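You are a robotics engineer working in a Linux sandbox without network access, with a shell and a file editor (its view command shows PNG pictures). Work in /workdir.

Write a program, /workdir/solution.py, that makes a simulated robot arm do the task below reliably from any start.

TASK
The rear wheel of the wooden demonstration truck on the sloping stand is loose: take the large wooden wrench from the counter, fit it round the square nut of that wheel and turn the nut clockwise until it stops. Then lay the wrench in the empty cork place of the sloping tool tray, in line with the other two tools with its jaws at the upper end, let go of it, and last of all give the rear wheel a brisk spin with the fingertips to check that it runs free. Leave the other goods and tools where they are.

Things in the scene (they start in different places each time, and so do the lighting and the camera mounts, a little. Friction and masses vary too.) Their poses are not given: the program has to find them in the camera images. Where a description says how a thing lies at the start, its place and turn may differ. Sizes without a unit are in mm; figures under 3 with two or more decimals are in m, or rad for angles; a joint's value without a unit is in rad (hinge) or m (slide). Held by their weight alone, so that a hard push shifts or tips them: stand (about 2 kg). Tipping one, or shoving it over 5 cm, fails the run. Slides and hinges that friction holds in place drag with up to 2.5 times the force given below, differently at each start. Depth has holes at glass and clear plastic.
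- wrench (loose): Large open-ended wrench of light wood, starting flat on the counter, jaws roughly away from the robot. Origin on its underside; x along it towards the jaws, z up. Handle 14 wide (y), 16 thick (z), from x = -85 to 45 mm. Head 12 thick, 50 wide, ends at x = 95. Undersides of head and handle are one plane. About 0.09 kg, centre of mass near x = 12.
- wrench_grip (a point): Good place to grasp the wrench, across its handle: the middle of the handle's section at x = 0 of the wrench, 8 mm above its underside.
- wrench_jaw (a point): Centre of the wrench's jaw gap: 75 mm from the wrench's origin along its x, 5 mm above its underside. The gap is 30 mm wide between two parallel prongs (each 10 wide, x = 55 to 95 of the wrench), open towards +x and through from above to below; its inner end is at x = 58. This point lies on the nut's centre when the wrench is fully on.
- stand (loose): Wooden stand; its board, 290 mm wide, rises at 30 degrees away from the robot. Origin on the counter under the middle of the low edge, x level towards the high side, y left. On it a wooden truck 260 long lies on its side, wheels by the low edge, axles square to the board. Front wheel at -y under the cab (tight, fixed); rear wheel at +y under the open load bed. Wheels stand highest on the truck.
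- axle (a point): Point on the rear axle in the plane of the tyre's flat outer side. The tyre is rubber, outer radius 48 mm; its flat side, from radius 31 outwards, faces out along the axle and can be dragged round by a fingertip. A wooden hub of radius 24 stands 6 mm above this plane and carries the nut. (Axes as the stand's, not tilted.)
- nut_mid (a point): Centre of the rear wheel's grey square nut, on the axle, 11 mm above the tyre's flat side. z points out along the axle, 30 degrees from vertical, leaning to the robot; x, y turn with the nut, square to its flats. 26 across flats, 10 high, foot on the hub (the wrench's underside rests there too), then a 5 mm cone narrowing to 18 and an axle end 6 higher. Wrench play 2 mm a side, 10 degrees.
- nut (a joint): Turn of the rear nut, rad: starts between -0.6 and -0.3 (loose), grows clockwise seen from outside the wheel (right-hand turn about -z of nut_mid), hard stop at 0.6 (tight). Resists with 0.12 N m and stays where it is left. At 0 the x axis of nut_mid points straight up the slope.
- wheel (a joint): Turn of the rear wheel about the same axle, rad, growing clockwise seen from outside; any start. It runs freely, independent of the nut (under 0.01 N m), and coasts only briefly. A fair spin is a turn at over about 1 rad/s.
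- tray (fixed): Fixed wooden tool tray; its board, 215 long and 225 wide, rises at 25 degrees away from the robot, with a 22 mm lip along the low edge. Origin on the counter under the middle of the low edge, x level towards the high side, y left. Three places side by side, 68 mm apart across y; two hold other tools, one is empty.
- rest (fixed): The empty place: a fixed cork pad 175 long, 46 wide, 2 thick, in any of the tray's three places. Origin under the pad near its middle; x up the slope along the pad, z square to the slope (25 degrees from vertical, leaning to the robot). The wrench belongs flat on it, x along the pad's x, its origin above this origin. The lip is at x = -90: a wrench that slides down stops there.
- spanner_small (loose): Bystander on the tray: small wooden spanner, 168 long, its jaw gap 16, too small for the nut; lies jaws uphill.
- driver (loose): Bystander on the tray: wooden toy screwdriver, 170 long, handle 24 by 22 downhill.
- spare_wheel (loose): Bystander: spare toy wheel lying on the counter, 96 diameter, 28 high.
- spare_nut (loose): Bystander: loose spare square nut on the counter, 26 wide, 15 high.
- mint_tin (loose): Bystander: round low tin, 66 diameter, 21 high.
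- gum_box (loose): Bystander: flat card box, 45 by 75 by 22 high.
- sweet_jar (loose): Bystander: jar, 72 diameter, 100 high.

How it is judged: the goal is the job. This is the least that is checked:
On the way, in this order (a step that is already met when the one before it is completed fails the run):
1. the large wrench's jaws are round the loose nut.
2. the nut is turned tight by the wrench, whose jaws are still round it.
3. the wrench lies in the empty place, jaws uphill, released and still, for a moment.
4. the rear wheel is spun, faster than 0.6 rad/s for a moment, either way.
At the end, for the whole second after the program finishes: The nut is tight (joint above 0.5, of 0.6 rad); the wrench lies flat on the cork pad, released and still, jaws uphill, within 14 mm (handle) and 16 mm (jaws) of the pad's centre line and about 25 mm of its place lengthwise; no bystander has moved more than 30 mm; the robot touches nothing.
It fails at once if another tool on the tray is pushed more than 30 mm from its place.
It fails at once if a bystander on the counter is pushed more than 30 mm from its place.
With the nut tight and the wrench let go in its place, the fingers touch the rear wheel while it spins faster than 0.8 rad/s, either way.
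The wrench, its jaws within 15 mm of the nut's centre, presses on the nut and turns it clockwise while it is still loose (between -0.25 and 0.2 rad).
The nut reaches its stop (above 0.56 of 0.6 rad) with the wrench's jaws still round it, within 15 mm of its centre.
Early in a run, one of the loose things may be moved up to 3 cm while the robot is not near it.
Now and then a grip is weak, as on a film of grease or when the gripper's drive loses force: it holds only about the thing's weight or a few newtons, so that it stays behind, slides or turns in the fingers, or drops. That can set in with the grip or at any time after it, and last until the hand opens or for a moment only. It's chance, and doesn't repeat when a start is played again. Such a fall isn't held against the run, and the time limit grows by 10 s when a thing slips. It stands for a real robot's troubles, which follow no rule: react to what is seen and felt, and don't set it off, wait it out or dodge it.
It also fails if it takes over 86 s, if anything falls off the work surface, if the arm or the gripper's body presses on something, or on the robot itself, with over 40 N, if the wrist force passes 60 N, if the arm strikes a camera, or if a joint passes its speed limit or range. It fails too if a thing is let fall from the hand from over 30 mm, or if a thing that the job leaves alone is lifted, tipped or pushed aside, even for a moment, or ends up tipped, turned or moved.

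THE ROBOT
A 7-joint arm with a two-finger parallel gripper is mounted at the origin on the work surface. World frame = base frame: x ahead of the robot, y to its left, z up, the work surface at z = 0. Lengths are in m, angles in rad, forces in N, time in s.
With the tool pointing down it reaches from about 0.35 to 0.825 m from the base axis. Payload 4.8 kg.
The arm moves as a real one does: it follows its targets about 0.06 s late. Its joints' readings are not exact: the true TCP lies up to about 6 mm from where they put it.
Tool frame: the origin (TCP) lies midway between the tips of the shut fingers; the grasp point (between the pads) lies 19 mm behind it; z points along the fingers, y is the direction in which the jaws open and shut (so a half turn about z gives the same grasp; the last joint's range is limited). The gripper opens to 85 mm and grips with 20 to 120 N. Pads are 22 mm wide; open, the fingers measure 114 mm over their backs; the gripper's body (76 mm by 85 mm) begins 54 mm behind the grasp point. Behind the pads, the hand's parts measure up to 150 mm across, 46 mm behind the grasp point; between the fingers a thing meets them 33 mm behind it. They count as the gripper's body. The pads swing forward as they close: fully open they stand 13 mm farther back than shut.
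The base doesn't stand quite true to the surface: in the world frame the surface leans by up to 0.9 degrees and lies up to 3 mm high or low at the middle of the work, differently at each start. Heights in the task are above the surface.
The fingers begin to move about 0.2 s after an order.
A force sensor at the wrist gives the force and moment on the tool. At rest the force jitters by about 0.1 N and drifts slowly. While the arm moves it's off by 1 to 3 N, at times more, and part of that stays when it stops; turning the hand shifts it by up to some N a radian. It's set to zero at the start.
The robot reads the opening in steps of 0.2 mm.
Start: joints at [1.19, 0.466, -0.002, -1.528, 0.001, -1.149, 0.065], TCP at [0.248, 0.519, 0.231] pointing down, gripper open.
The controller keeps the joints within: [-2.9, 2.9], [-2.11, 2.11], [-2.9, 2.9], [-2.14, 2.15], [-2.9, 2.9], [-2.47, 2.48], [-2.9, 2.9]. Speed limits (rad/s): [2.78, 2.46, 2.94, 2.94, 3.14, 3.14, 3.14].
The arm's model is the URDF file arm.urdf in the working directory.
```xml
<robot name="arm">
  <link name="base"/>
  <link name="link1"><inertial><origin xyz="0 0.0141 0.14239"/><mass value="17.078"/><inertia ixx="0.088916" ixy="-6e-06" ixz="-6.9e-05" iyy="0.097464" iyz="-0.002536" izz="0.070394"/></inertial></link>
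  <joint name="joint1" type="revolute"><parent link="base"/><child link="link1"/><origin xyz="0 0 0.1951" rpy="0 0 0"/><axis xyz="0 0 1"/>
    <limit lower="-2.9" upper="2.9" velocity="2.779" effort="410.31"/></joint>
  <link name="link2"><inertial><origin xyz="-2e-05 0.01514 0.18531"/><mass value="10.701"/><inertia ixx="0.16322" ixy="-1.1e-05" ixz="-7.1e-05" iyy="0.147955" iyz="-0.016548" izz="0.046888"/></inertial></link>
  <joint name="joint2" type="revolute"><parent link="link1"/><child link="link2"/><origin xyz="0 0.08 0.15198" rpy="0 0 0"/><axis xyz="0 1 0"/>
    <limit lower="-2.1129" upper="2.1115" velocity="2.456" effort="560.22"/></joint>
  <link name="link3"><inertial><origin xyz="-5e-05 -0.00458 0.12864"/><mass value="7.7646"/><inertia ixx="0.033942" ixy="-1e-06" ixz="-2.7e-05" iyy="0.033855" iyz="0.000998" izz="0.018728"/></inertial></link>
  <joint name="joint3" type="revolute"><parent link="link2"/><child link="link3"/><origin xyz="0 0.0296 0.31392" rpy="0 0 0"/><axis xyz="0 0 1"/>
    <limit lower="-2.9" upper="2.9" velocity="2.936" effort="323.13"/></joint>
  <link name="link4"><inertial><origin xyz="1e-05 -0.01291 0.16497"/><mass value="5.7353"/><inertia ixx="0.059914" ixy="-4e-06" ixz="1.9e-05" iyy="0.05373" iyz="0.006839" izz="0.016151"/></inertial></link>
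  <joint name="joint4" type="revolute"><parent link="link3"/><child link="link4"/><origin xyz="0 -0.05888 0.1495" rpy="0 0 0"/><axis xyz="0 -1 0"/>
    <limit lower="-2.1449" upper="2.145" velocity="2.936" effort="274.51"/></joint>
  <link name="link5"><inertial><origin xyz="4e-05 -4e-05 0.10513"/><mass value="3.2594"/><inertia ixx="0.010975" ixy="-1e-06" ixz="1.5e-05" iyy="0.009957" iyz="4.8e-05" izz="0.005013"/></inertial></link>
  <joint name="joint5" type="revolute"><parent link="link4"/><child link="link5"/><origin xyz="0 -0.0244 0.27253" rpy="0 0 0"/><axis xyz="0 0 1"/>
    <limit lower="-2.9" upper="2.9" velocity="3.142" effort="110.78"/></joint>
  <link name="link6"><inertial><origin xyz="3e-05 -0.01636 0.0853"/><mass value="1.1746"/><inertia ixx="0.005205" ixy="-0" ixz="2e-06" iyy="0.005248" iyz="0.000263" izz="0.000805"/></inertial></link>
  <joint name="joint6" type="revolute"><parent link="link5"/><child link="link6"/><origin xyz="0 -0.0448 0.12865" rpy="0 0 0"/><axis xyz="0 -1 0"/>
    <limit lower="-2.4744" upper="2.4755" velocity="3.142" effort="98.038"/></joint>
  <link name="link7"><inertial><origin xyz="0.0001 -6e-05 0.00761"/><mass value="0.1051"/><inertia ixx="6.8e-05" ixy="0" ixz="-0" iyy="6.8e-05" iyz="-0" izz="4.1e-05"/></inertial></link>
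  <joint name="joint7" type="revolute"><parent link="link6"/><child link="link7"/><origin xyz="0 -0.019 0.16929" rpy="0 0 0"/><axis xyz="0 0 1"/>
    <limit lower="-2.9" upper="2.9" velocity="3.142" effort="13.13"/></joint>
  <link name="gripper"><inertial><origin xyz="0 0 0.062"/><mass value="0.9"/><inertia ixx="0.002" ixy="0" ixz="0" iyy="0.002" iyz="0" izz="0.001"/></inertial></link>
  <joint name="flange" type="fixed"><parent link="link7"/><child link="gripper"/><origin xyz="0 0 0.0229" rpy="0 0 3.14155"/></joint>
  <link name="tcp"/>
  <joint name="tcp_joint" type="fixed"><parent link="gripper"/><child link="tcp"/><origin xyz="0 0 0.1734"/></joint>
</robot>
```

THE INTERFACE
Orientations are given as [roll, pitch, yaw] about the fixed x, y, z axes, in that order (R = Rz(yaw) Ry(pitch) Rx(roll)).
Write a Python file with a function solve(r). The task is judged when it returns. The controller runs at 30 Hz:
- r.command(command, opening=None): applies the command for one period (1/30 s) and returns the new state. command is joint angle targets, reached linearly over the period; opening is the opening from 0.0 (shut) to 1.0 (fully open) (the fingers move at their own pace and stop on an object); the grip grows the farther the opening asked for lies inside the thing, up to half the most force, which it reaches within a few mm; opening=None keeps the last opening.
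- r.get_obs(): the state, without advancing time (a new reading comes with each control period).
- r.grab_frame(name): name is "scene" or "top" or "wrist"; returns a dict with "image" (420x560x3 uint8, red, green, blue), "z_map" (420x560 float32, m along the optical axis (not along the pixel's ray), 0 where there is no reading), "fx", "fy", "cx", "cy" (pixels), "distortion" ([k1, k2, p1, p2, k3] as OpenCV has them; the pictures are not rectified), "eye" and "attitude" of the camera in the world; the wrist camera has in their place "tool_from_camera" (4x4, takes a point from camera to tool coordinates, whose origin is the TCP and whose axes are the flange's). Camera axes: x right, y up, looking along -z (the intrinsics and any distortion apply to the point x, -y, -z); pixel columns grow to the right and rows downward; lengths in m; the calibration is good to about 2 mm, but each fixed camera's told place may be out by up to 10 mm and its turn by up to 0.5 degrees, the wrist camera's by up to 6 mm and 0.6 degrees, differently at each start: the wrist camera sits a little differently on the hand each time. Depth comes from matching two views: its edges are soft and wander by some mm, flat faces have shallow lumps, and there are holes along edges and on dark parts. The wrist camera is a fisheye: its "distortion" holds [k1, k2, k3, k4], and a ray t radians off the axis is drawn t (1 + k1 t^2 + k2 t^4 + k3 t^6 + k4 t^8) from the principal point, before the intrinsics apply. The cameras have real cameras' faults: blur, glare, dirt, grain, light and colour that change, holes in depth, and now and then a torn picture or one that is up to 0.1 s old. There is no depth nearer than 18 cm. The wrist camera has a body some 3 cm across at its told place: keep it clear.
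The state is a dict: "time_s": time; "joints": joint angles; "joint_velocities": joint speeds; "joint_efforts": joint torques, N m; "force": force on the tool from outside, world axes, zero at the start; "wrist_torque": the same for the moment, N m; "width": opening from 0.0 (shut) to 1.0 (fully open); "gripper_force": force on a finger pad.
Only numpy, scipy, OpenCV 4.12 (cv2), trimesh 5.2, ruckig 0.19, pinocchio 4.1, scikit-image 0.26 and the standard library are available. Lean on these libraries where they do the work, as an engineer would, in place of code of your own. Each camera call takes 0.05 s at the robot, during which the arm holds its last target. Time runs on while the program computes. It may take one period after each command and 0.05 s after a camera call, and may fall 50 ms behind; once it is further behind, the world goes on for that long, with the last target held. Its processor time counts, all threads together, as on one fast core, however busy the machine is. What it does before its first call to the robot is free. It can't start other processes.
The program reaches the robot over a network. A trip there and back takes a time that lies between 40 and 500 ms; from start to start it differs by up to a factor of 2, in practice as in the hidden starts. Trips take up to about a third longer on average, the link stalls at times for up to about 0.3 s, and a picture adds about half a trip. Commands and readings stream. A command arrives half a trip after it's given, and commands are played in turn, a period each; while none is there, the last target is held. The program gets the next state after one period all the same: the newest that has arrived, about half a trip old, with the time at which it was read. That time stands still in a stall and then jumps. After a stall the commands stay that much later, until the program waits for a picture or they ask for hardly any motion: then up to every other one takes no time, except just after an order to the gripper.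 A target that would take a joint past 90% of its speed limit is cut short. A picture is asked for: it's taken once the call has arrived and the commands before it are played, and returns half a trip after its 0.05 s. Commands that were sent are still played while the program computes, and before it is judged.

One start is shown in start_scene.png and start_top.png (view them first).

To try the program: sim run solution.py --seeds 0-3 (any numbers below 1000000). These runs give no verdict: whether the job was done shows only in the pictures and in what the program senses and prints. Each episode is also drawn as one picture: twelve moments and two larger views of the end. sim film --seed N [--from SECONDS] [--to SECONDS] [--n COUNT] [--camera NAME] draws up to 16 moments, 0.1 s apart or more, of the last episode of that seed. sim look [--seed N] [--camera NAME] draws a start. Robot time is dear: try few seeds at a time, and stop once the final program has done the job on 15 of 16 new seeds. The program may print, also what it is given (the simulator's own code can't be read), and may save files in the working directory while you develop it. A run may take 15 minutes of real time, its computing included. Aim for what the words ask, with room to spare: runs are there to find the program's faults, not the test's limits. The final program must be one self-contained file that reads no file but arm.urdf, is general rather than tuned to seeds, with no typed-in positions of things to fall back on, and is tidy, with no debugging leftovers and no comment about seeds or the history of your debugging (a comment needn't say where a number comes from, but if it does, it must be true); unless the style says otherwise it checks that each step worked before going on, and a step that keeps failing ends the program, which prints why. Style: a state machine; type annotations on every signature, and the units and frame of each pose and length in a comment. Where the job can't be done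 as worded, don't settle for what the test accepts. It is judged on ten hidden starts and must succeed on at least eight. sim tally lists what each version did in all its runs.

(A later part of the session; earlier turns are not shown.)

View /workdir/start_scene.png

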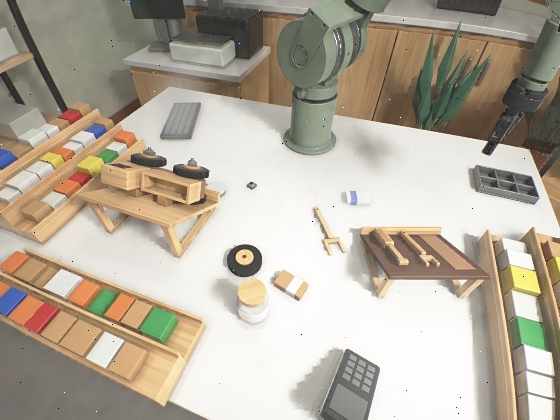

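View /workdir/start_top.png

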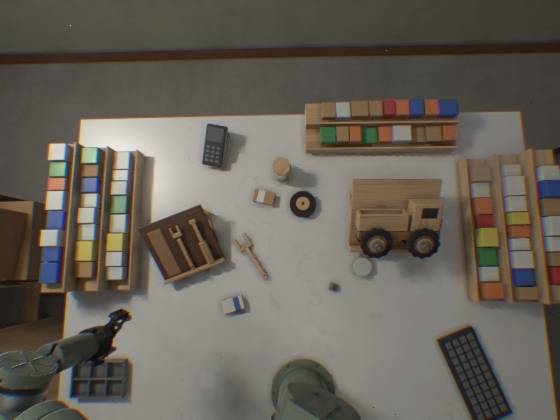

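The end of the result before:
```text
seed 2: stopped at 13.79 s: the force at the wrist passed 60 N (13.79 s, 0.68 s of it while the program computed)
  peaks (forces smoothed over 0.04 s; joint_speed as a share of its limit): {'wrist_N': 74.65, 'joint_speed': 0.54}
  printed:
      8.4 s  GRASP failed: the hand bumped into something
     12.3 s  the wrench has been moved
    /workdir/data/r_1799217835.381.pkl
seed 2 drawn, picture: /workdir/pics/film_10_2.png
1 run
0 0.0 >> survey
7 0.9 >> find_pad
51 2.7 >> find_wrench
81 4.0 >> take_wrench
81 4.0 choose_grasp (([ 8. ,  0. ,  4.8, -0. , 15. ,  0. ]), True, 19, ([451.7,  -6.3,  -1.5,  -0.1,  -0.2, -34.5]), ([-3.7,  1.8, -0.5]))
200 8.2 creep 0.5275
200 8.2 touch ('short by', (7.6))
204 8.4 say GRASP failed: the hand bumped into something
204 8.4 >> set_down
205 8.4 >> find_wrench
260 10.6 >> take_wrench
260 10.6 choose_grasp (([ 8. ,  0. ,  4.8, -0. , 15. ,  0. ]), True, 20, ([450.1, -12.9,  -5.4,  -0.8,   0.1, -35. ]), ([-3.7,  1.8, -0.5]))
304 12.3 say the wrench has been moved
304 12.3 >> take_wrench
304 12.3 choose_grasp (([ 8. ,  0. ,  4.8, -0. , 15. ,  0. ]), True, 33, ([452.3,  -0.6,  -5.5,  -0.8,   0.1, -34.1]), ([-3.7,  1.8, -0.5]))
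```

```bash
cd /workdir; cat > dev/lg.py <<'E'
import pickle,glob,sys,numpy as np,pinocchio as pin
m=pin.buildModelFromUrdf('arm.urdf');d=m.createData()
def fk(q): pin.framesForwardKinematics(m,d,q);return d.oMf[m.getFrameId('tcp')].homogeneous.copy()
np.set_printoptions(precision=2,suppress=True,linewidth=190,floatmode='fixed')
def load(k):
    fs=sorted(glob.glob('data/r_*.pkl'));return pickle.load(open(fs[int(k)] if len(k)<4 else [f for f in fs if k in f][0],'rb'))
if __name__=='__main__':
  L=load(sys.argv[1]);a,b=map(int,sys.argv[2:4]);st=int(sys.argv[4]) if len(sys.argv)>4 else 1
  A=L['job']['axle']
  for i in range(a,min(b,len(L['log'])),st):
    q,op,o=L['log'][i];C,M=fk(q),fk(o['joints']);s=M[:3,3]-.1734*M[:3,2]
    print(i,f"{o['time_s']:.2f}",C[:3,3]*1e3,(M-C)[:3,3]*1e3,o['force'],f"Max {A[:3,2]@(o['wrist_torque']+np.cross(s-A[:3,3],o['force'])):.2f} w {o['width']*85:.1f} g {o['gripper_force']:.0f}")
E
python3 dev/lg.py -1 150 215 2; python3 dev/lg.py -1 305 400 2
```

```text
150 6.58 [460.50  -6.11   8.39] [-4.82 -2.36 -4.84] [ 0.27 -0.50 -0.40] Max 0.05 w 31.9 g 0
152 6.67 [460.50  -6.11   8.39] [-3.27 -1.60 -2.81] [-0.80 -0.81 -0.86] Max 0.29 w 31.9 g 0
154 6.73 [460.50  -6.11   8.39] [-1.69 -0.82 -0.68] [ 1.11  0.16 -0.66] Max -0.08 w 31.9 g 0
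156 6.78 [460.50  -6.11   8.39] [-0.82 -0.40  0.49] [ 0.49  0.30 -0.14] Max -0.03 w 31.9 g 0
158 6.86 [460.50  -6.11   8.39] [0.22 0.11 1.88] [ 0.27 -0.09  0.51] Max -0.03 w 31.9 g 0
160 6.92 [460.50  -6.11   8.33] [0.40 0.20 2.20] [-0.07 -0.03  0.16] Max 0.04 w 31.9 g 0
162 6.98 [460.50  -6.11   8.10] [0.40 0.20 2.43] [-0.15 -0.11  0.10] Max 0.07 w 31.9 g 0
164 7.04 [460.50  -6.11   7.78] [0.37 0.21 2.74] [-0.21 -0.17 -0.02] Max 0.07 w 31.9 g 0
166 7.12 [460.50  -6.11   7.42] [0.38 0.21 3.11] [-0.18 -0.09  0.04] Max 0.07 w 31.9 g 0
168 7.19 [460.50  -6.11   7.04] [0.37 0.20 3.48] [-0.12 -0.11  0.03] Max 0.07 w 31.9 g 0
170 7.26 [460.50  -6.11   6.65] [0.36 0.22 3.86] [-0.31 -0.15 -0.02] Max 0.09 w 31.9 g 0
172 7.32 [460.50  -6.11   6.28] [0.52 0.47 4.05] [-0.86 -0.34 -0.07] Max 0.19 w 31.9 g 0
174 7.38 [460.50  -6.12   5.94] [0.84 0.36 3.70] [-0.25  0.12 -0.08] Max 0.08 w 31.9 g 0
176 7.46 [460.50  -6.12   5.56] [0.50 0.32 2.90] [-0.09 -0.37 -0.07] Max 0.07 w 31.9 g 0
178 7.53 [460.50  -6.12   5.18] [0.32 0.45 1.90] [ 0.01 -0.46  0.14] Max 0.05 w 31.9 g 0
180 7.59 [460.50  -6.12   4.78] [0.11 0.40 1.32] [ 0.08 -0.43  0.46] Max 0.01 w 31.9 g 0
182 7.66 [460.50  -6.12   4.39] [-0.19  0.32  0.91] [ 0.18 -0.45 -0.08] Max 0.05 w 31.9 g 0
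184 7.72 [460.51  -6.12   3.99] [-0.38  0.31  0.81] [-0.17 -0.46 -0.62] Max 0.14 w 31.9 g 0
186 7.79 [460.51  -6.12   3.59] [-0.15  0.09  0.67] [-0.39 -0.02 -0.24] Max 0.12 w 31.9 g 0
188 7.85 [460.51  -6.12   3.19] [-0.13  0.18  0.86] [-0.53 -0.41 -0.23] Max 0.17 w 31.9 g 0
190 7.92 [460.51  -6.12   2.79] [-0.05  0.20  1.05] [-0.28 -0.42 -0.03] Max 0.11 w 31.9 g 0
192 7.98 [460.51  -6.12   2.39] [-0.03  0.11  1.18] [-0.30 -0.27  0.21] Max 0.09 w 31.9 g 0
194 8.07 [460.51  -6.12   1.99] [-0.09  0.06  1.15] [-0.30  0.06  0.50] Max 0.04 w 31.9 g 0
196 8.12 [460.51  -6.12   1.59] [-0.18  0.08  1.16] [-0.36  0.32  0.81] Max -0.00 w 31.9 g 0
198 8.19 [460.51  -6.13   1.19] [-0.06 -0.17  0.99] [-0.05  0.14  1.92] Max -0.21 w 31.9 g 1
200 8.27 [460.51  -6.13   1.10] [-0.10 -0.13  0.68] [ 2.05 -0.03 18.35] Max -2.20 w 31.9 g 9
202 8.32 [460.51  -6.12   2.51] [ 0.01 -0.12 -0.85] [-2.77  0.28 26.82] Max -2.16 w 31.9 g 13
204 8.39 [460.51  -6.12   3.39] [ 0.02 -0.18 -1.84] [-4.99  1.63 35.27] Max -2.79 w 31.9 g 18
206 8.46 [460.51  -6.12   4.08] [ 0.04 -0.17 -2.53] [-4.76  1.83 36.16] Max -2.95 w 31.9 g 18
208 8.53 [460.51  -6.12   8.36] [ 0.05 -0.16 -6.80] [-4.77  1.79 36.02] Max -2.92 w 31.9 g 18
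210 8.60 [460.51  -6.12  18.29] [  0.06  -0.14 -16.74] [-4.82  1.74 36.11] Max -2.93 w 31.9 g 18
212 8.66 [460.51  -6.12  34.58] [  0.10  -0.12 -32.87] [-7.71 -0.11 23.66] Max -0.84 w 31.9 g 12
214 8.72 [460.51  -6.12  56.82] [  0.16  -1.13 -52.71] [ 1.59 -0.24 -2.78] Max 0.03 w 31.9 g 0
305 12.42 [457.41 -14.79  69.47] [ 1.33 -0.80  2.68] [-0.07 -0.22  0.22] Max 0.03 w 31.9 g 0
307 12.48 [458.54  -8.77  69.39] [ 0.07 -6.97  2.70] [ 0.00 -0.59 -0.03] Max 0.06 w 31.9 g 0
309 12.56 [459.33  -4.51  69.34] [ -0.65 -11.14   2.70] [-0.00 -0.54  0.01] Max 0.05 w 31.9 g 0
311 12.62 [459.38  -4.22  69.33] [ -0.30 -10.04   2.59] [-0.56 -2.05  0.43] Max 0.15 w 31.9 g 0
313 12.69 [459.38  -4.22  69.33] [ 0.08 -5.66  2.50] [-0.07 -0.94  0.86] Max -0.02 w 31.9 g 0
315 12.76 [459.38  -4.22  69.33] [ 0.32 -1.44  2.45] [0.37 0.24 0.61] Max -0.10 w 31.9 g 0
317 13.05 [459.38  -4.22  69.27] [-1.27 -0.52 -0.14] [ 0.11  0.07 -0.06] Max 0.02 w 31.9 g 0
319 13.11 [459.35  -4.27  67.82] [-1.50 -0.60  0.84] [-0.07 -0.35 -0.13] Max 0.08 w 31.9 g 0
321 13.17 [459.24  -4.44  63.40] [-1.10 -0.49  5.09] [-0.07 -0.39  0.20] Max 0.05 w 31.9 g 0
323 13.23 [459.06  -4.72  55.70] [-0.29 -0.15 12.74] [-0.24 -0.44  0.26] Max 0.07 w 31.9 g 0
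325 13.32 [458.81  -5.09  45.43] [ 0.76  1.65 21.17] [0.33 0.33 0.56] Max -0.06 w 31.9 g 0
327 13.38 [458.54  -5.51  33.95] [ 1.52  3.91 28.99] [ 0.11 -0.14  0.15] Max -0.01 w 31.9 g 0
329 13.44 [458.28  -5.91  22.88] [ 3.46  4.87 32.28] [-0.13  0.42  0.19] Max 0.03 w 31.9 g 0
331 13.51 [458.06  -6.25  13.76] [ 4.73  5.45 30.11] [0.62 0.34 0.78] Max -0.14 w 31.9 g 0
333 13.57 [457.91  -6.47   7.67] [ 4.31  5.22 23.08] [-0.47 -0.59 -1.09] Max 0.21 w 31.9 g 0
335 13.64 [457.85  -6.57   4.85] [ 2.83  4.07 13.03] [ 0.49 -1.07  0.47] Max -0.03 w 31.9 g 0
337 13.71 [457.83  -6.59   4.36] [0.99 2.32 2.93] [-0.85 -0.99 -1.30] Max 0.33 w 31.9 g 0
```

```bash
cd /workdir; python3 -c "import matplotlib" ; cat > dev/j.py <<'E'
import sys;sys.path.insert(0,'dev')
from lg import *
L=load(sys.argv[1]);a,b,st=map(int,sys.argv[2:5])
np.set_printoptions(precision=1)
for f in L['frames']:print(f['name'],f['obs']['time_s'],f['obs']['joint_velocities']*1e3)
for i in range(a,b,st):
    q,op,o=L['log'][i];print(i,f"{o['time_s']:.2f}",(o['joints']-q)*1e3,o['joint_velocities']*1e3,o['joint_efforts'][:4])
E
python3 dev/j.py -1 152 208 2;python3 dev/j.py -1 246 270 1 | tail -24; python3 dev/j.py -1 40 56 1 | tail -16
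```

```text
wrist 0.4 [ 0.6 -0.6  0.1  0.1 -0.3  0.5  0.1]
top 0.6 [-0.2  0.6  0.3 -0.5 -0.1  0.6  0.2]
wrist 2.6083 [ 7.3  0.5  8.6  3.5  2.8 -3.1  0.4]
wrist 3.8667 [  7.6  31.1  -0.3 -23.0  -9.7   7.3  -2.0]
wrist 5.725 [-15.9 -92.2   0.5  -8.3  -0.1   5.6  -1.2]
wrist 10.4583 [-33.6 141.6   0.8   0.2   0.3   4.4  -1.9]
wrist 12.2917 [-12.9 -31.1   0.7  -9.3  -0.1   3.8  -1.1]
wrist 13.0 [-0.0 28.2 -0.2 -0.7 -1.1 -0.6  2.2]
152 6.67 [-0.1  7.1 -0.8 -2.4  0.3 -0.0 -0.0] [ -0.2 -77.4  -0.8   0.1  -0.1   0.3  -0.5] [ -21.4 -154.4  -20.6    6.6]
154 6.73 [-0.1  1.8 -0.8 -2.4  0.2  0.0 -0.0] [ -0.0 -74.5  -0.1  -0.1  -0.5   1.5   0.3] [ -21.3 -123.3  -19.6    9.3]
156 6.78 [-0.1 -1.0 -0.8 -2.4  0.3 -0.0 -0.0] [ -0.1 -60.0   0.7  -0.2   0.8   0.6  -0.0] [ -21.3 -110.6  -18.9   11.0]
158 6.86 [-0.1 -4.4 -0.8 -2.4  0.3  0.0 -0.0] [  1.0 -21.1   0.9   0.4  -0.7   0.3   0.2] [ -21.2 -108.5  -17.7   14.2]
160 6.92 [-0.1 -5.2 -0.8 -2.4  0.1 -0.0  0.0] [ 0.5  0.5  0.2  1.3  0.2  0.3 -0.3] [ -21.1 -118.3  -16.7   16.8]
162 6.98 [-0.0 -5.6 -0.8 -2.4 -0.3 -0.2  0.2] [-0.4  1.0  1.1 -0.5 -0.4  1.7 -0.3] [ -21.0 -118.3  -15.8   19.0]
164 7.04 [ 0.0 -6.2 -0.8 -2.5 -0.9 -0.4  0.5] [-1.3 -0.4 -0.7  0.7  0.2  0.7  0.1] [ -20.9 -117.7  -15.0   21.3]
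166 7.12 [ 0.1 -7.0 -0.8 -2.5 -1.6 -0.6  0.9] [ 0.5 -0.0 -0.3  0.4 -1.7 -0.5  0.7] [ -21.1 -101.0  -13.8   24.5]
168 7.19 [ 0.1 -7.7 -0.8 -2.6 -2.3 -0.8  1.3] [-0.3 -0.3 -0.2 -1.2 -0.9 -1.3 -8.9] [-21.3 -83.1 -12.8  27.2]
170 7.26 [ 0.2 -8.5 -0.8 -2.6 -3.0 -1.0  0.8] [ 0.4  0.6 -0.1 -1.5  0.7 -0.3  0.3] [-21.6 -63.7 -11.8  29.9]
172 7.32 [ 0.2 -9.0 -0.8 -2.6 -2.7 -1.2  1.1] [-0.2  9.9  1.0  0.2 29.4  0.4  0.9] [-21.9 -53.7 -11.0  32.3]
174 7.38 [ 0.2 -8.4 -0.8 -2.6 -1.7 -0.2  0.8] [ -0.2  26.4   0.8   0.8  14.2  12.7 -12.9] [-22.4 -53.2 -10.0  35.0]
176 7.46 [ 0.3 -6.7 -0.4 -2.1 -1.8 -0.2  1.0] [-1.2 39.2  8.2 15.6  7.8  0.7 -1.1] [-22.9 -61.4 -12.7  32.7]
178 7.53 [ 0.4 -4.4  0.1 -0.9 -1.8 -0.5  0.7] [ -0.2  40.3   4.8  13.2  11.0  -1.5 -15.8] [-23.5 -71.4 -14.3  29.7]
180 7.59 [ 0.4 -3.0  0.3 -0.3 -1.9 -0.7  0.9] [ 0.1 34.1 -0.9  6.9 11.5  0.0 -0.5] [-24.0 -76.3 -14.2  29.3]
182 7.66 [ 0.4 -1.9  0.3 -0.1 -2.0 -0.9  1.2] [  0.4  23.1  -0.0   1.0  10.6   0.8 -13.9] [-24.8 -78.2 -14.5  30.0]
184 7.72 [ 0.5 -1.6  0.3 -0.1 -2.1 -1.1  0.9] [ 0.5 15.0  0.7 -0.2 10.8  0.6 -0.2] [-25.4 -77.0 -14.8  30.2]
186 7.79 [ 0.5 -1.5  0.3 -0.2 -1.9 -0.1  1.2] [ 0.2  7.6 -0.5  0.9  9.9  6.0  0.4] [-26.4 -73.3 -15.2  30.5]
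188 7.85 [ 0.6 -1.9  0.3 -0.3 -2.1 -0.3  0.8] [ 0.2  6.4  0.7 -1.0 11.3  1.4 -6.0] [-27.2 -70.1 -15.5  30.7]
190 7.92 [ 0.4 -2.3  0.3 -0.3 -2.0 -0.5  1.2] [-7.0  6.9 -0.9  0.6  9.8 -0.3 -0.1] [-22.9 -67.2 -15.8  31.0]
192 7.98 [-0.1 -2.6  0.3 -0.3 -2.0 -0.7  0.9] [ -6.1   8.9  -0.1  -0.8  11.2  -0.2 -20.4] [-21.2 -65.9 -16.2  31.4]
194 8.07 [-0.3 -2.5  0.3 -0.4 -1.9 -0.9  1.0] [-2.2 12.7 -0.1  0.4 11.5 -1.4  0.4] [-21.1 -66.3 -16.6  31.9]
196 8.12 [-0.3 -2.5  0.3 -0.4 -1.9 -1.1  1.0] [  1.1  14.5   0.6   0.1  11.5  15.5 -23.2] [-21.4 -67.4 -16.9  32.3]
198 8.19 [-0.2 -2.3  0.3 -0.5 -2.0 -0.1  0.9] [ 0.6 15.0 -0.9  0.9 10.4  0.8  0.6] [-21.1 -68.7 -17.3  32.7]
200 8.27 [-0.2 -1.6  0.2 -0.4 -1.4 -0.2  0.4] [ -0.9  11.0  -1.3   6.8   6.1  -1.5 -19.0] [-21.0 -66.6 -17.6  31.8]
202 8.32 [-0.4  1.7  0.2  0.3  1.3  0.4 -1.1] [-0.2  6.8  1.2 10.1 -1.7 -2.0  0.8] [-21.2 -62.6 -17.6  28.9]
204 8.39 [-0.6  3.8  0.1  0.7  2.8  0.8 -2.0] [ 0.0  2.0 -0.8 -0.1 -0.0  0.1 -0.6] [-21.2 -62.7 -17.5  29.8]
206 8.46 [-0.6  5.2  0.1  0.7  4.2  1.2 -2.7] [ 0.2  0.3 -0.3  0.4 -0.6  0.4  0.4] [-19.7 -93.8 -17.6  29.2]
246 9.79 [-193.3  187.4    0.3  141.8  128.4 -174.7  168.9] [ 415.9 -404.9   -1.5 -315.9 -159.4  107.8  -48.4] [-111.0  -62.6  -12.3   36.1]
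247 9.82 [-207.1  195.5    0.2  150.5  141.8 -193.0  186.1] [ 349.9 -403.7   -2.2 -263.3 -133.3  277.6 -371.6] [  68.2 -202.0  -12.1  -12.3]
248 9.86 [-213.8  198.4    0.2  155.4  147.9 -195.7  184.7] [ 527.5 -483.7    0.9 -353.7 -378.9  680.9 -735.6] [ 165.6 -322.8  -11.9  -51.1]
249 9.89 [-208.6  193.8    0.2  152.5  141.8 -183.7  173.3] [ 754.5 -603.6    0.7 -502.3 -623.2  869.6 -773.6] [ 165.8 -366.1  -11.6  -62.0]
250 9.93 [-191.5  180.9    0.2  141.1  126.3 -164.1  156.3] [ 928.1 -723.8   -0.3 -636.6 -729.2  887.7 -824.9] [ 124.3 -350.5  -11.2  -54.1]
251 9.96 [-165.1  160.4    0.2  122.8  106.3 -140.6  133.7] [1023.3 -822.1   -0.5 -717.4 -714.3  863.9 -840.7] [  72.6 -294.2  -10.7  -36.8]
252 9.99 [-133.2  134.0    0.2  100.3   85.3 -114.8  108.4] [1037.8 -881.9    0.9 -735.5 -647.8  823.7 -795.8] [  24.4 -211.9  -10.2  -17.2]
253 10.03 [-99.7 104.7   0.1  76.5  65.2 -88.8  83.2] [ 983.8 -894.3   -0.7 -696.7 -572.3  757.3 -727.3] [ -15.1 -116.2   -9.5    0.5]
254 10.06 [-68.6  75.3   0.1  54.6  47.4 -65.1  60.3] [ 874.9 -856.5   -1.5 -615.2 -495.9  659.7 -633.6] [-44.9 -18.5  -8.9  14.7]
255 10.10 [-35.8  41.8   0.1  31.7  28.8 -40.7  36.7] [ 688.0 -743.8   -1.0 -477.3 -390.9  509.9 -487.1] [-70.4  93.0  -8.0  27.2]
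256 10.12 [-20.2  24.3   0.1  21.0  19.9 -29.1  25.7] [ 560.4 -647.7   -1.0 -382.2 -318.7  411.6 -392.7] [-76.4 144.4  -7.6  31.2]
257 10.16 [ -4.4   5.2   0.1  10.3  11.0 -17.6  14.6] [ 386.1 -495.3   -0.5 -257.9 -217.4  281.3 -267.4] [-78.4 193.6  -7.1  33.9]
258 10.18 [  3.7  -5.6   0.1   4.9   6.5 -11.7   8.9] [ 256.7 -369.5    0.2 -169.5 -144.4  194.7 -182.7] [-79.6 219.1  -6.9  34.2]
259 10.22 [ 10.2 -16.5   0.1   0.6   2.6  -6.0   3.6] [  64.7 -155.5   -0.2  -44.4  -46.6   87.5  -74.4] [-60.9 218.3  -6.6  28.3]
260 10.62 [-1.4 16.6  0.1  0.0 -0.4 -0.5  0.1] [  0.7 -30.7  -0.1  -0.3  -0.0   1.4  -0.9] [ -20.6 -127.3   -8.1   23.9]
261 10.68 [ 0.6 12.0  0.1 -0.8 -2.4  0.7 -1.1] [ -0.3 -52.4   0.6  -0.5  -0.6   2.2  -1.5] [ -20.6 -121.6   -8.2   23.8]
262 10.70 [ 5.8  4.3  0.1 -3.1 -7.5  3.3 -3.9] [  0.4 -60.3   0.5   0.0   0.1   2.7  -1.6] [ -20.6 -116.0   -8.2   23.8]
263 10.73 [ 14.8  -8.9   0.1  -7.0 -16.3   7.9  -8.9] [ -0.5 -68.1  -0.6  -1.1  -0.3  -0.1  -0.4] [ -22.6 -104.3   -8.2   24.1]
264 10.77 [ 28.2 -27.4   0.1 -12.8 -29.4  14.6 -16.1] [ -6.3 -65.6  -0.4   0.5   0.8  -0.2  -0.4] [-32.0 -77.3  -8.2  26.6]
265 10.79 [ 45.5 -50.5   0.1 -20.5 -46.9  23.4 -25.7] [-21.5 -52.4   1.6  -0.1  -0.9   1.0   0.5] [-36.4 -56.0  -8.2  29.7]
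266 10.84 [ 64.8 -78.4   0.1 -29.9 -68.3  34.4 -37.4] [-82.4   6.2   1.9  -0.7   1.2   0.8  -0.4] [-57.9  20.1  -8.3  44.9]
267 10.87 [  87.5 -108.8    0.1  -40.8  -92.5   47.1  -49.8] [-140.4   38.6   -2.6   11.0   75.0   -1.0  120.5] [-78.5  95.7  -8.3  57.2]
268 10.89 [ 111.4 -141.5    0.1  -52.3 -116.8   60.6  -60.9] [-220.5  110.6    1.1   50.4  219.4  -70.6  197.0] [-94.3 170.7  -8.4  66.0]
269 10.94 [ 125.9 -167.9    0.0  -60.3 -128.4   67.1  -66.5] [-418.1  324.0    0.5  159.5  491.5 -255.8  252.6] [-115.8  295.3   -8.6   74.7]
40 2.05 [-17.4 -23.8  79.2  -8.9 -56.3  15.0 -12.3] [ 146.6  241.3 -799.8   58.9  504.6 -105.1  101.2] [  13.8 -104.1   -2.1   44.6]
41 2.08 [-14.9 -19.7  65.9  -7.9 -47.9  13.3 -10.5] [ 131.2  212.6 -707.3   52.3  447.9  -94.6   90.3] [  13.3 -105.8   -1.3   44.1]
42 2.11 [-11.5 -14.0  47.3  -6.5 -36.2  10.8  -8.2] [ 109.7  175.6 -583.9   43.4  371.6  -78.4   74.6] [  12.5 -107.5   -0.1   43.6]
43 2.15 [ -7.7  -8.0  27.3  -5.0 -23.5   8.2  -5.6] [  81.4  129.7 -433.8   32.3  278.0  -58.2   55.0] [  11.9 -107.8    0.3   43.1]
44 2.19 [ -4.9  -3.6  12.4  -3.8 -13.8   6.2  -3.7] [  55.7   85.1 -292.4   23.2  190.1  -41.0   38.8] [  11.9 -105.5   -1.3   42.8]
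45 2.23 [-3.3 -1.3  4.4 -3.1 -8.5  4.9 -2.5] [  37.3   51.7 -184.0   17.0  130.8  -35.1   32.3] [  13.4 -102.7   -1.8   43.7]
46 2.25 [-2.6 -0.2  0.8 -2.8 -5.8  4.0 -1.8] [  25.8   28.9 -111.4   13.6   92.7  -32.6   23.6] [ 14.4 -99.0  -4.1  44.1]
47 2.28 [-1.9  0.3 -1.5 -2.4 -3.4  3.1 -1.3] [ 12.8   3.2 -27.2  10.9  47.7 -22.6  11.4] [ 16.3 -90.6 -11.3  44.4]
48 2.32 [-1.6  0.2 -1.6 -2.1 -2.3  2.5 -1.0] [  5.8   2.6   1.7   8.7  21.1 -15.1   8.3] [ 17.9 -92.9 -14.2  44.4]
49 2.35 [-1.5  0.2 -1.6 -1.8 -1.8  2.0 -0.7] [  0.5  -1.1  -0.9   7.9   8.1 -11.0   5.2] [ 19.1 -95.9 -11.3  44.6]
50 2.38 [-1.5  0.3 -1.6 -1.6 -1.6  1.7 -0.6] [-0.7 -0.0 -0.3  6.4  2.2 -7.0  3.3] [ 20.3 -97.4  -9.4  44.7]
51 2.69 [-0.3  0.3 -0.6 -0.2 -0.4  0.4  0.1] [ 8.2 -0.9 10.3  1.8  2.9 -3.3  0.5] [  20.8 -100.7   -7.2   44.8]
52 2.73 [ 2.4  1.1 -0.3  0.5  0.3  0.1  2.2] [ 6.7  0.5  6.1  1.1  3.5 -0.5  0.1] [  20.3 -101.0   -7.4   44.8]
53 2.77 [ 8.5  2.9 -0.1  2.1  1.8 -0.3  7.4] [ 4.3  0.6  3.1  1.0  0.5 -1.3 -0.5] [  20.2 -101.3   -7.3   44.8]
54 2.80 [19.1  6.2 -0.1  4.9  4.4 -1.1 16.5] [ 1.2 -1.4  0.6  0.5 -0.4 -1.8  0.5] [  18.2 -102.8   -7.0   44.5]
55 2.83 [34.8 11.1 -0.1  9.1  8.2 -2.3 30.0] [-0.2  0.1 -0.1  0.2  0.4  1.0 -0.4] [  -1.3 -111.3   -6.8   42.3]
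Traceback (most recent call last):
  File "<string>", line 1, in <module>
    import matplotlib
ModuleNotFoundError: No module named 'matplotlib'
```

```bash
cd /workdir; cat > dev/plot.py <<'E'
import numpy as np,cv2
def plot(panels,name='m.png',W=1700,Hh=200):
    out=[]
    for title,curves in panels:
        im=np.full((Hh,W,3),255,'u1');xs=np.concatenate([c[0] for c in curves]);ys=np.concatenate([c[1] for c in curves])
        x0,x1,y0,y1=xs.min(),xs.max(),ys.min(),ys.max()+1e-9
        for t in np.arange(np.ceil(x0),x1):cv2.line(im,(int((t-x0)/(x1-x0)*W),0),(int((t-x0)/(x1-x0)*W),Hh),(225,225,225));cv2.putText(im,f'{t:.0f}',(int((t-x0)/(x1-x0)*W),Hh-3),0,.35,(0,0,0))
        y=int(Hh-5-(0-y0)/(y1-y0)*(Hh-10));cv2.line(im,(0,y),(W,y),(180,180,180))
        for (x,y),c in zip(curves,[(200,0,0),(0,0,220),(0,150,0),(0,150,200)]):
            cv2.polylines(im,[np.c_[(x-x0)/(x1-x0)*W,Hh-5-(y-y0)/(y1-y0)*(Hh-10)].astype('i4')],False,c,1,cv2.LINE_AA)
        cv2.putText(im,f'{title} [{y0:.3g},{y1:.3g}]',(3,12),0,.45,(0,0,0));im[-1]=0;out.append(im)
    cv2.imwrite(name,np.vstack(out))
E
cat > dev/id.py <<'E'
import sys;sys.path.insert(0,'dev')
from lg import *
from plot import plot
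for p in sorted(glob.glob('data/p1*'))[1:]:
  log=pickle.load(open(p,'rb'))['log']
  t=np.array([o['time_s'] for q,o in log]);U=np.array([q for q,o in log]);Q=np.array([o['joints'] for q,o in log]);V=np.array([o['joint_velocities'] for q,o in log]);E=np.array([o['joint_efforts'] for q,o in log])
  G=np.array([pin.computeGeneralizedGravity(m,d,q).copy() for q in Q])
  cuts=[0]+list(np.nonzero(np.diff(t)>.12)[0]+1)+[len(t)];segs=[(a,b) for a,b in zip(cuts,cuts[1:]) if b-a>25]
  for j in range(6):
    best=None
    for dl in np.arange(.05,.35,.008):
      rows=[];ys=[]
      for n,(a,b) in enumerate(segs):
        k=np.arange(b-a);tc=np.median(t[a:b]-k/30)+k/30+dl
        u=np.interp(t[a:b],tc,U[a:b,j]);ud=np.interp(t[a:b],tc,np.gradient(U[a:b,j])*30);e=u-Q[a:b,j]
        I=np.cumsum(e*np.gradient(t[a:b]));one=np.zeros((b-a,len(segs)));one[:,n]=1
        rows.append(np.c_[e,ud,V[a:b,j],I,one]);ys.append(E[a:b,j]-G[a:b,j])
      A=np.vstack(rows);y=np.concatenate(ys);c=np.linalg.lstsq(A,y,rcond=None)[0];r=np.std(A@c-y)
      if best is None or r<best[0]:best=(r,np.std(y),dl,*c[:4])
    acc=np.gradient(V[:,j],t+np.arange(len(t))*1e-6);k=(abs(V[:,j])>.02)&(abs(acc)<10)
    print(j,np.array(best),np.linalg.lstsq(np.c_[acc,np.sign(V[:,j]),V[:,j]][k],(E-G)[k,j],rcond=None)[0])
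P=[]
for j in(0,1,3):
    k=np.arange(len(t));ud=U[np.maximum(k-5,0),j]
    P+=[(f'vel{j}',[(t,V[:,j])]),(f'err{j}',[(t,np.clip(Q[:,j]-ud,-.03,.03))]),(f'eff{j}',[(t,E[:,j]-G[:,j])])]
plot(P,Hh=170)
E
python3 dev/id.py
```

View /workdir/m.png

```text
0 [  10.03   26.58    0.07 3079.39  -51.62 -233.68 -349.83] [22.71 21.08 17.49]
1 [  22.28   60.73    0.05 4825.94 -106.17 -368.24 -256.13] [63.71 32.24 31.38]
2 [   2.41   15.03    0.17 7407.46  517.74 -514.99 8822.48] [11.53 14.27 11.75]
3 [   7.92   22.92    0.19 2694.44  172.17 -109.88 6103.96] [11.10 22.25 25.50]
4 [   2.18    7.33    0.18  855.56    1.79   11.70 1784.13] [1.50 7.61 3.82]
5 [   2.29    5.85    0.24  885.07    0.94   57.64 -130.27] [0.64 5.81 2.13]
0 [  10.79   26.46    0.05  739.19  300.56 -276.87 1088.70] [22.79 21.09 16.60]
1 [   20.76    67.36     0.15  8946.86   743.86  -639.52 12470.90] [63.99 31.02 32.40]
2 [    2.28    13.22     0.13  7710.84   402.38  -393.02 10263.59] [11.36 14.56 10.97]
3 [   9.56   26.52    0.15 3157.59  117.33  -51.33 2541.87] [10.96 21.84 26.03]
4 [   2.90    7.46    0.12  842.85   85.23  -82.02 1334.98] [1.54 7.62 3.76]
5 [  2.88   6.01   0.11 321.99  76.92 -76.86 726.70] [0.57 5.84 2.03]
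```

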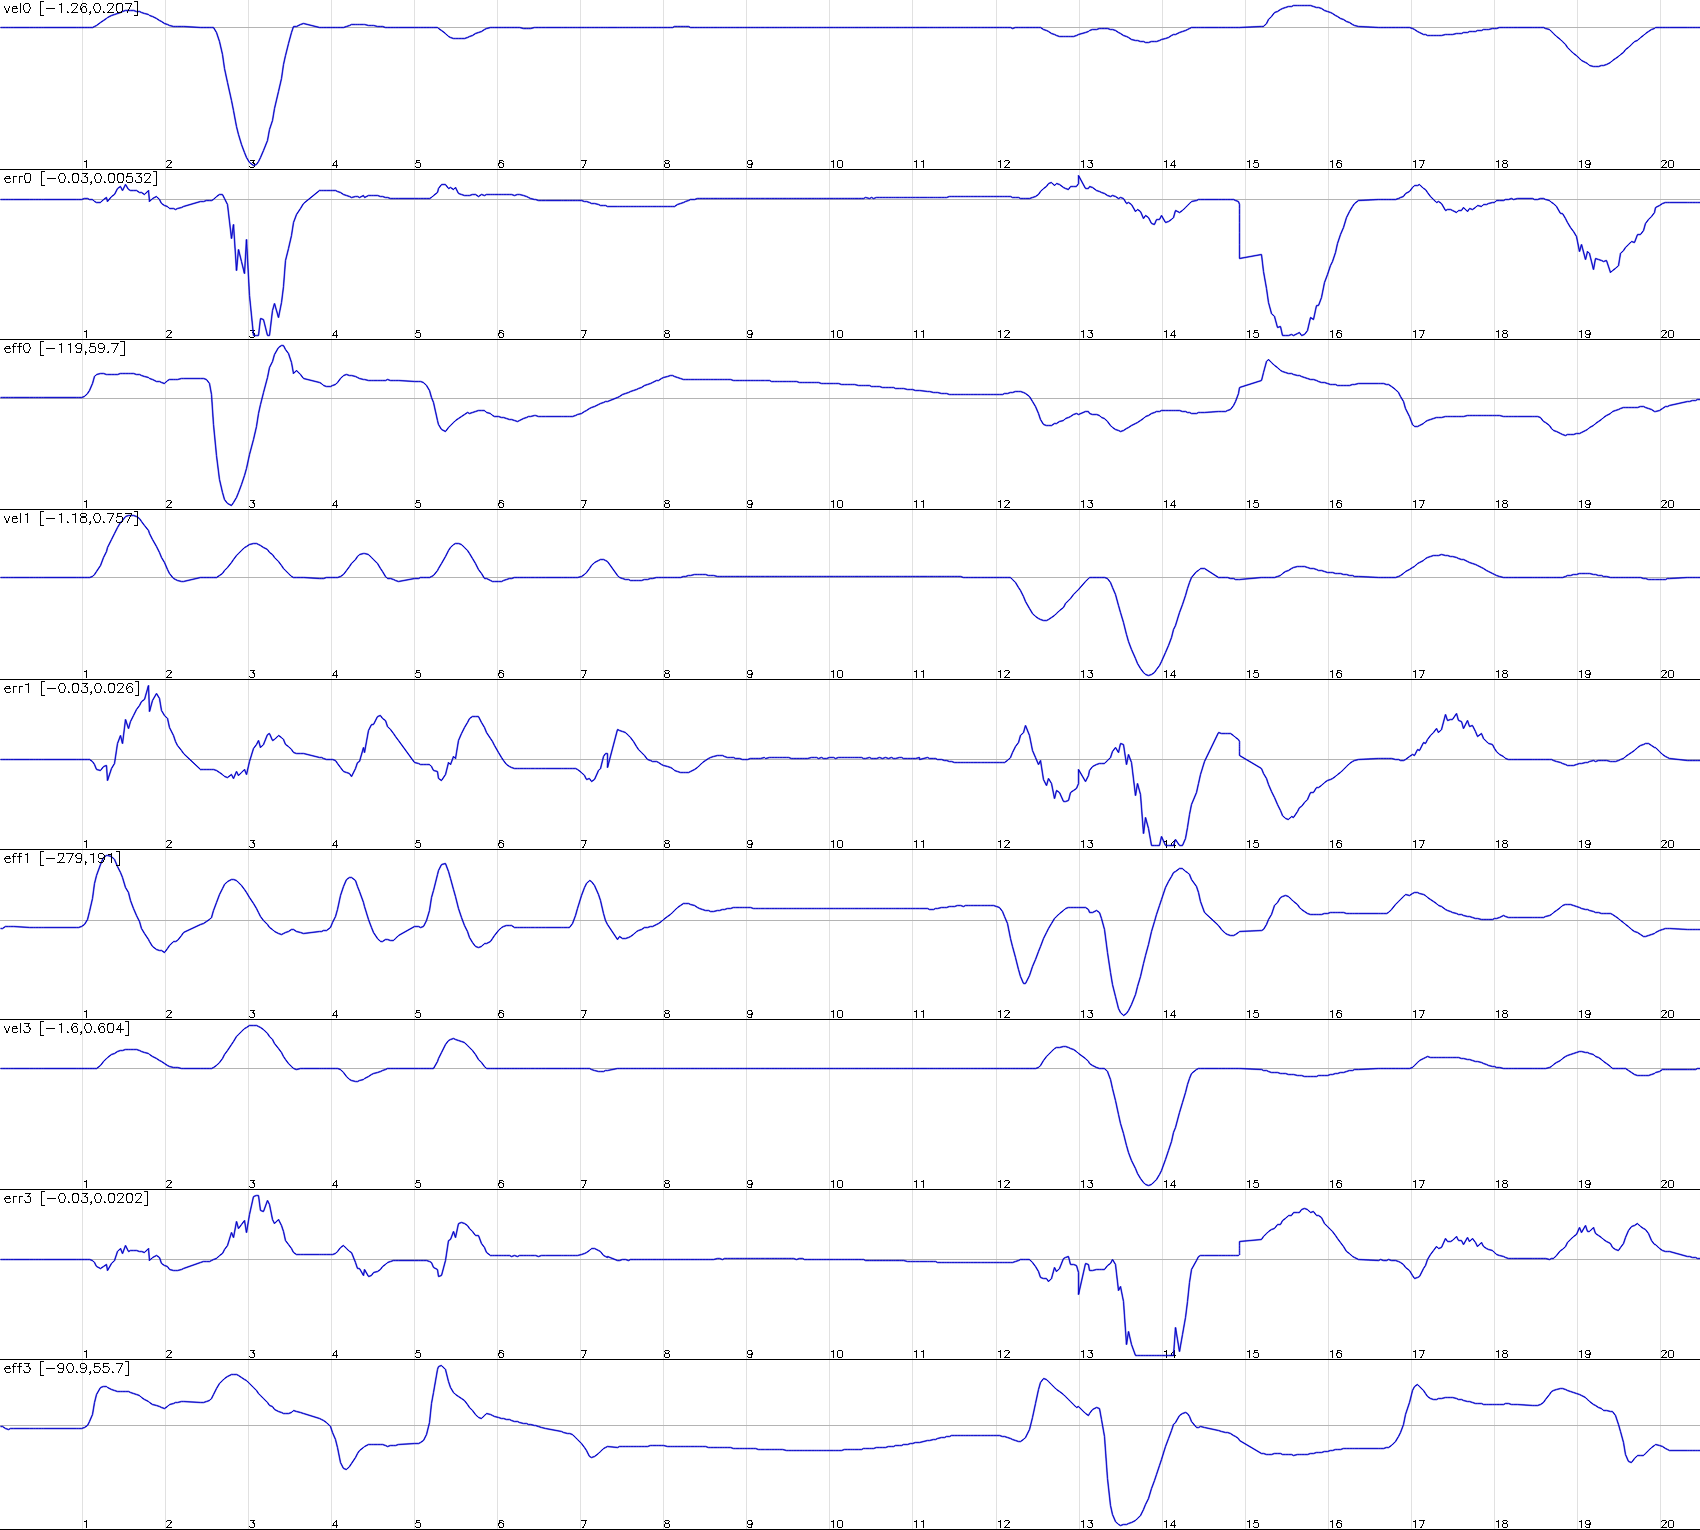

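```bash
cd /workdir; cat > dev/p2.py <<'E'
import pickle,numpy as np
def solve(r):
    q0=np.array(r.get_obs()['joints']);log=[]
    def go(q,n=1):
        for i in range(n):log.append((q.copy(),r.command(q)))
    go(q0,15)
    for a,n in((.001,20),(0,12),(-.002,30),(0,15),(.004,30),(-.004,30),(0,20)):go(q0+a,n)
    for k in range(120):go(q0+.01*(1-np.cos(k/120*2*np.pi)))
    go(q0,15)
    for k in range(60):go(q0+.03*(1-np.cos(k/30*2*np.pi))*np.array([1,-1,1,1,1,1,1]))
    go(q0,20)
    pickle.dump(log,open('/workdir/data/id.pkl','wb'))
E
sim run dev/p2.py --seeds 3; cat > dev/id2.py <<'E'
import sys;sys.path.insert(0,'dev')
from lg import *
from plot import plot
log=pickle.load(open('data/id.pkl','rb'))
t=np.array([o['time_s'] for q,o in log]);U=np.array([q for q,o in log]);Q=np.array([o['joints'] for q,o in log]);V=np.array([o['joint_velocities'] for q,o in log]);E=np.array([o['joint_efforts'] for q,o in log])
G=np.array([pin.computeGeneralizedGravity(m,d,q).copy() for q in Q]);P=[]
for j in range(6):P+=[(f'q{j}',[(t,np.clip(U[:,j]-U[0,j],-.006,.022)),(t,np.clip(Q[:,j]-U[0,j],-.006,.022))]),(f'eff{j}',[(t,np.clip(E[:,j]-G[:,j],-60,60))])]
plot(P,Hh=140);print(np.diff(t).max())
E
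python3 dev/id2.py
```

View /workdir/m.png

```text
seed 3: ran (14.24 s)
  peaks (forces smoothed over 0.04 s; joint_speed as a share of its limit): {'wrist_N': 3.21, 'joint_speed': 0.12}
seed 3 drawn, picture: /workdir/pics/film_11_3.png
1 run
0.125
```

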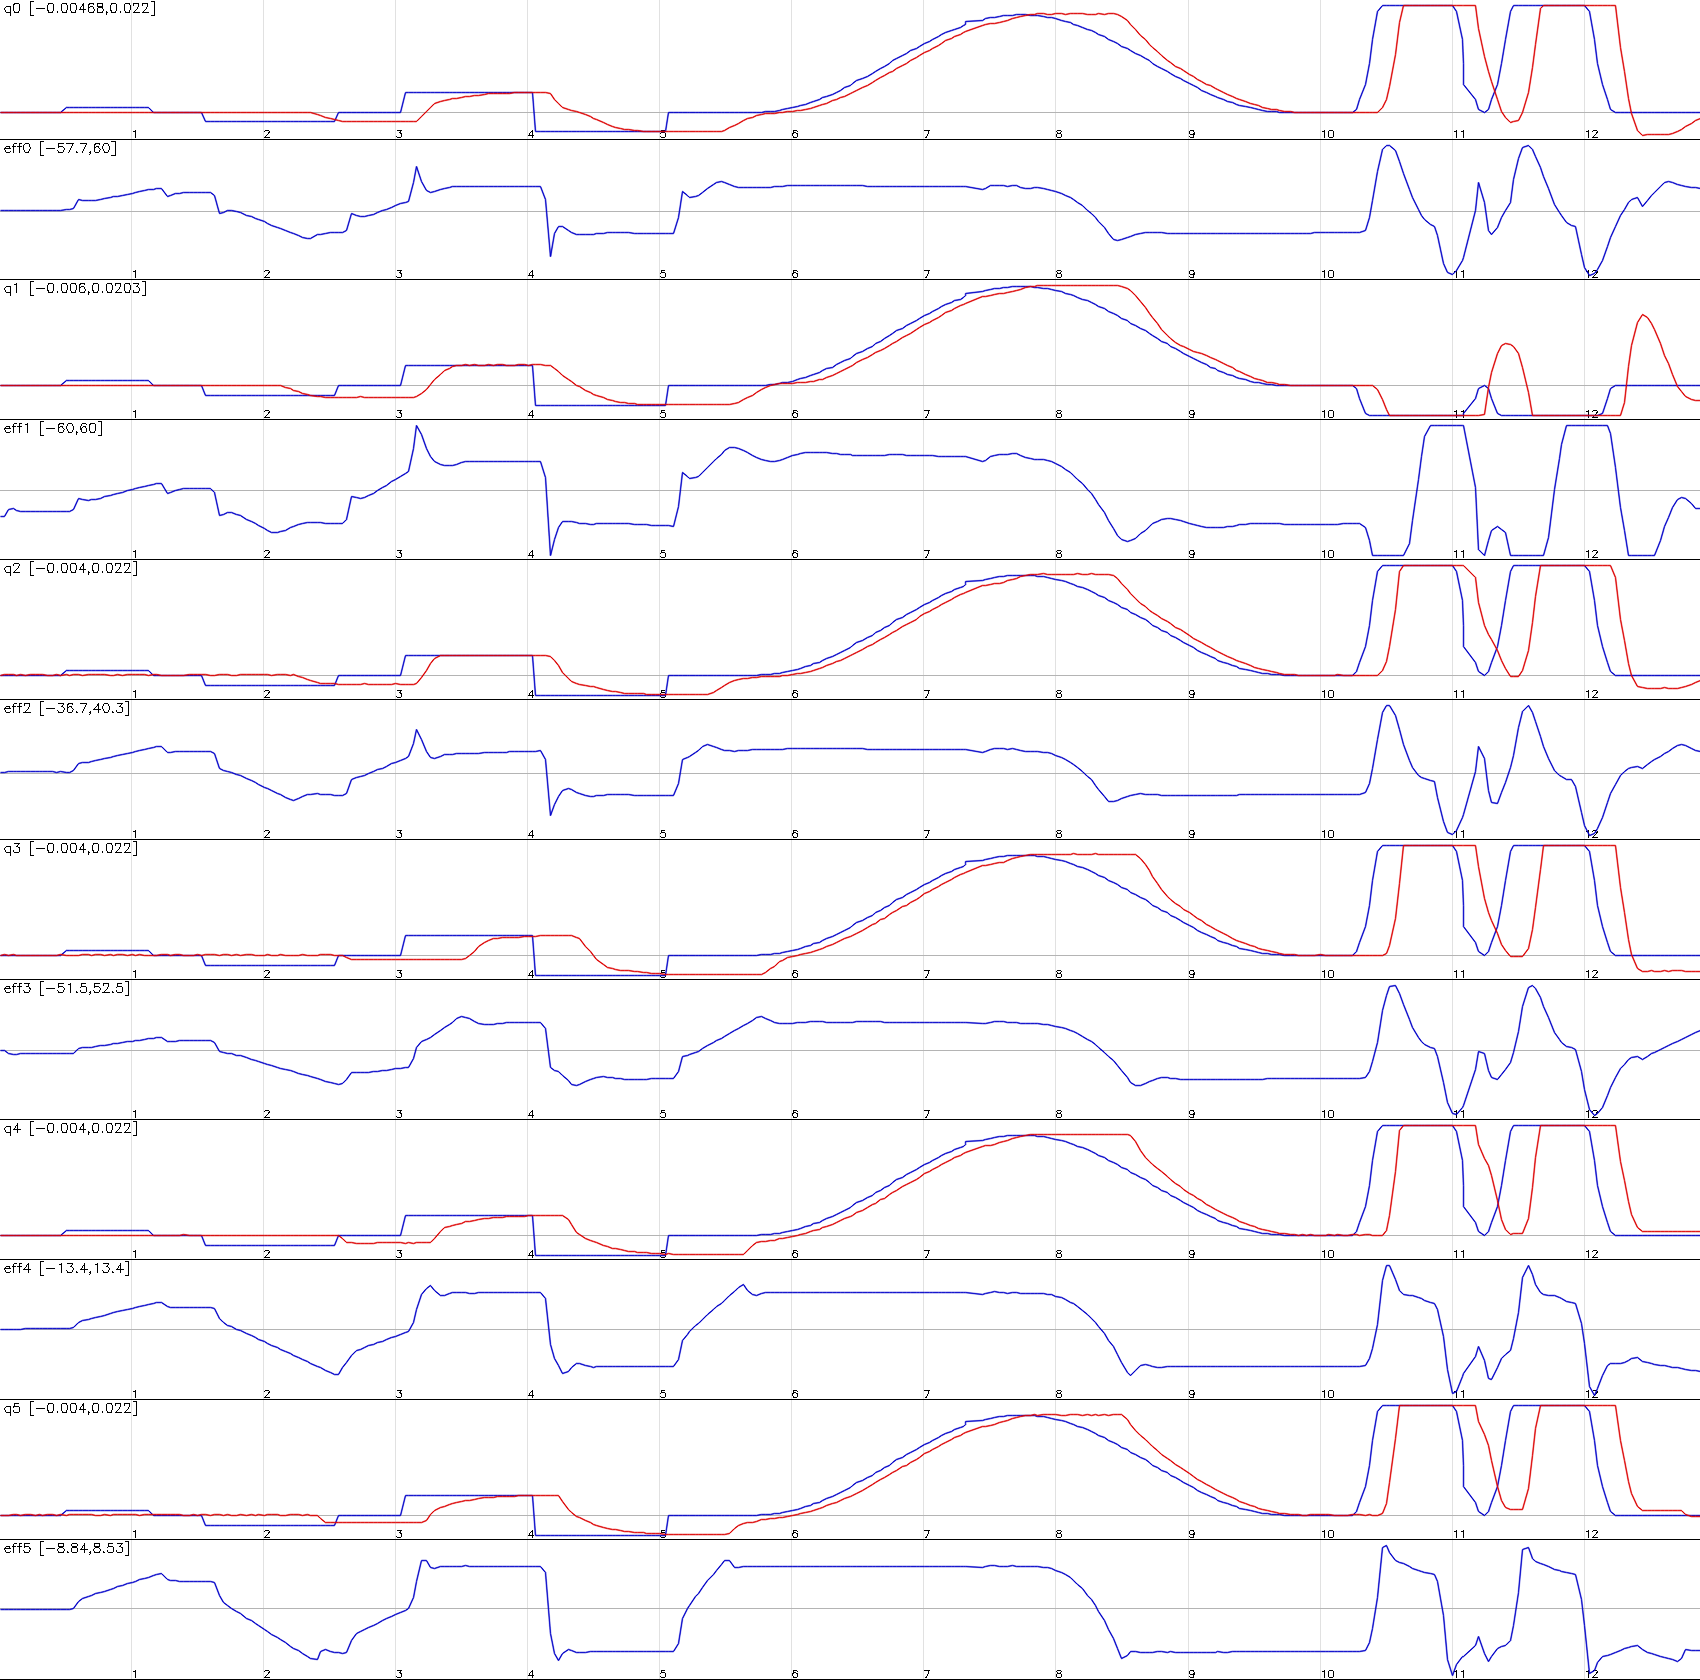

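```bash
cd /workdir; cat > dev/id3.py <<'E'
import sys;sys.path.insert(0,'dev')
from lg import *
from scipy.signal import lfilter
log=pickle.load(open('data/id.pkl','rb'))
t=np.array([o['time_s'] for q,o in log]);U=np.array([q for q,o in log]);Q=np.array([o['joints'] for q,o in log]);V=np.array([o['joint_velocities'] for q,o in log]);E=np.array([o['joint_efforts'] for q,o in log])
G=np.array([pin.computeGeneralizedGravity(m,d,q).copy() for q in Q]);n=215;k=np.arange(n);tt=np.arange(0,t[n],.002)
for j in range(7):
  best=None
  for tau in(.001,.01,.02,.03,.05):
   for dl in np.arange(.0,.2,.005):
    tc=np.median(t[:n]-k/30)+k/30+dl;u=np.interp(tt,tc,U[:n,j]-U[0,j]);a=np.exp(-.002/tau);u=lfilter([1-a],[1,-a],u)
    from scipy.ndimage import gaussian_filter1d as gf
    q=np.interp(tt,t,gf(Q[:,j],.5)-U[0,j]);e=u-q;I=np.cumsum(e)*.002;S=lambda x:np.interp(t[:n],tt,x)
    A=np.c_[S(e),S(np.gradient(u))/.002,V[:n,j],S(I),np.ones(n),t[:n]][8:];y=(E-G)[8:n,j];c=np.linalg.lstsq(A,y,rcond=None)[0];r=np.std(A@c-y)
    if best is None or r<best[0]:best=(r,tau,dl,*c[:4])
  print(j,np.array(best),'Fc',((E-G)[190:215,j].mean()-(E-G)[275:300,j].mean())/2)
E
python3 dev/id3.py
```

```text
0 [    0.87     0.03     0.10  5791.60   402.11  -411.69 22512.34] Fc 21.276962233921317
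1 [    1.59     0.03     0.10  7694.63   532.52  -536.28 30669.04] Fc 32.13096510579956
2 [    0.42     0.03     0.10  4580.53   175.27  -199.72 17980.32] Fc 13.549960793568589
3 [    0.36     0.03     0.10  3880.41   156.65  -188.29 15502.79] Fc 22.75388661484846
4 [   0.10    0.03    0.10 1562.33   28.46  -39.46 6261.54] Fc 7.631207294346691
5 [   0.09    0.03    0.10 1375.74   20.89  -29.77 5519.65] Fc 5.730842931479323
6 [   0.02    0.05    0.08  407.23   -2.59   -1.96 1549.07] Fc 0.7150325521740635
```

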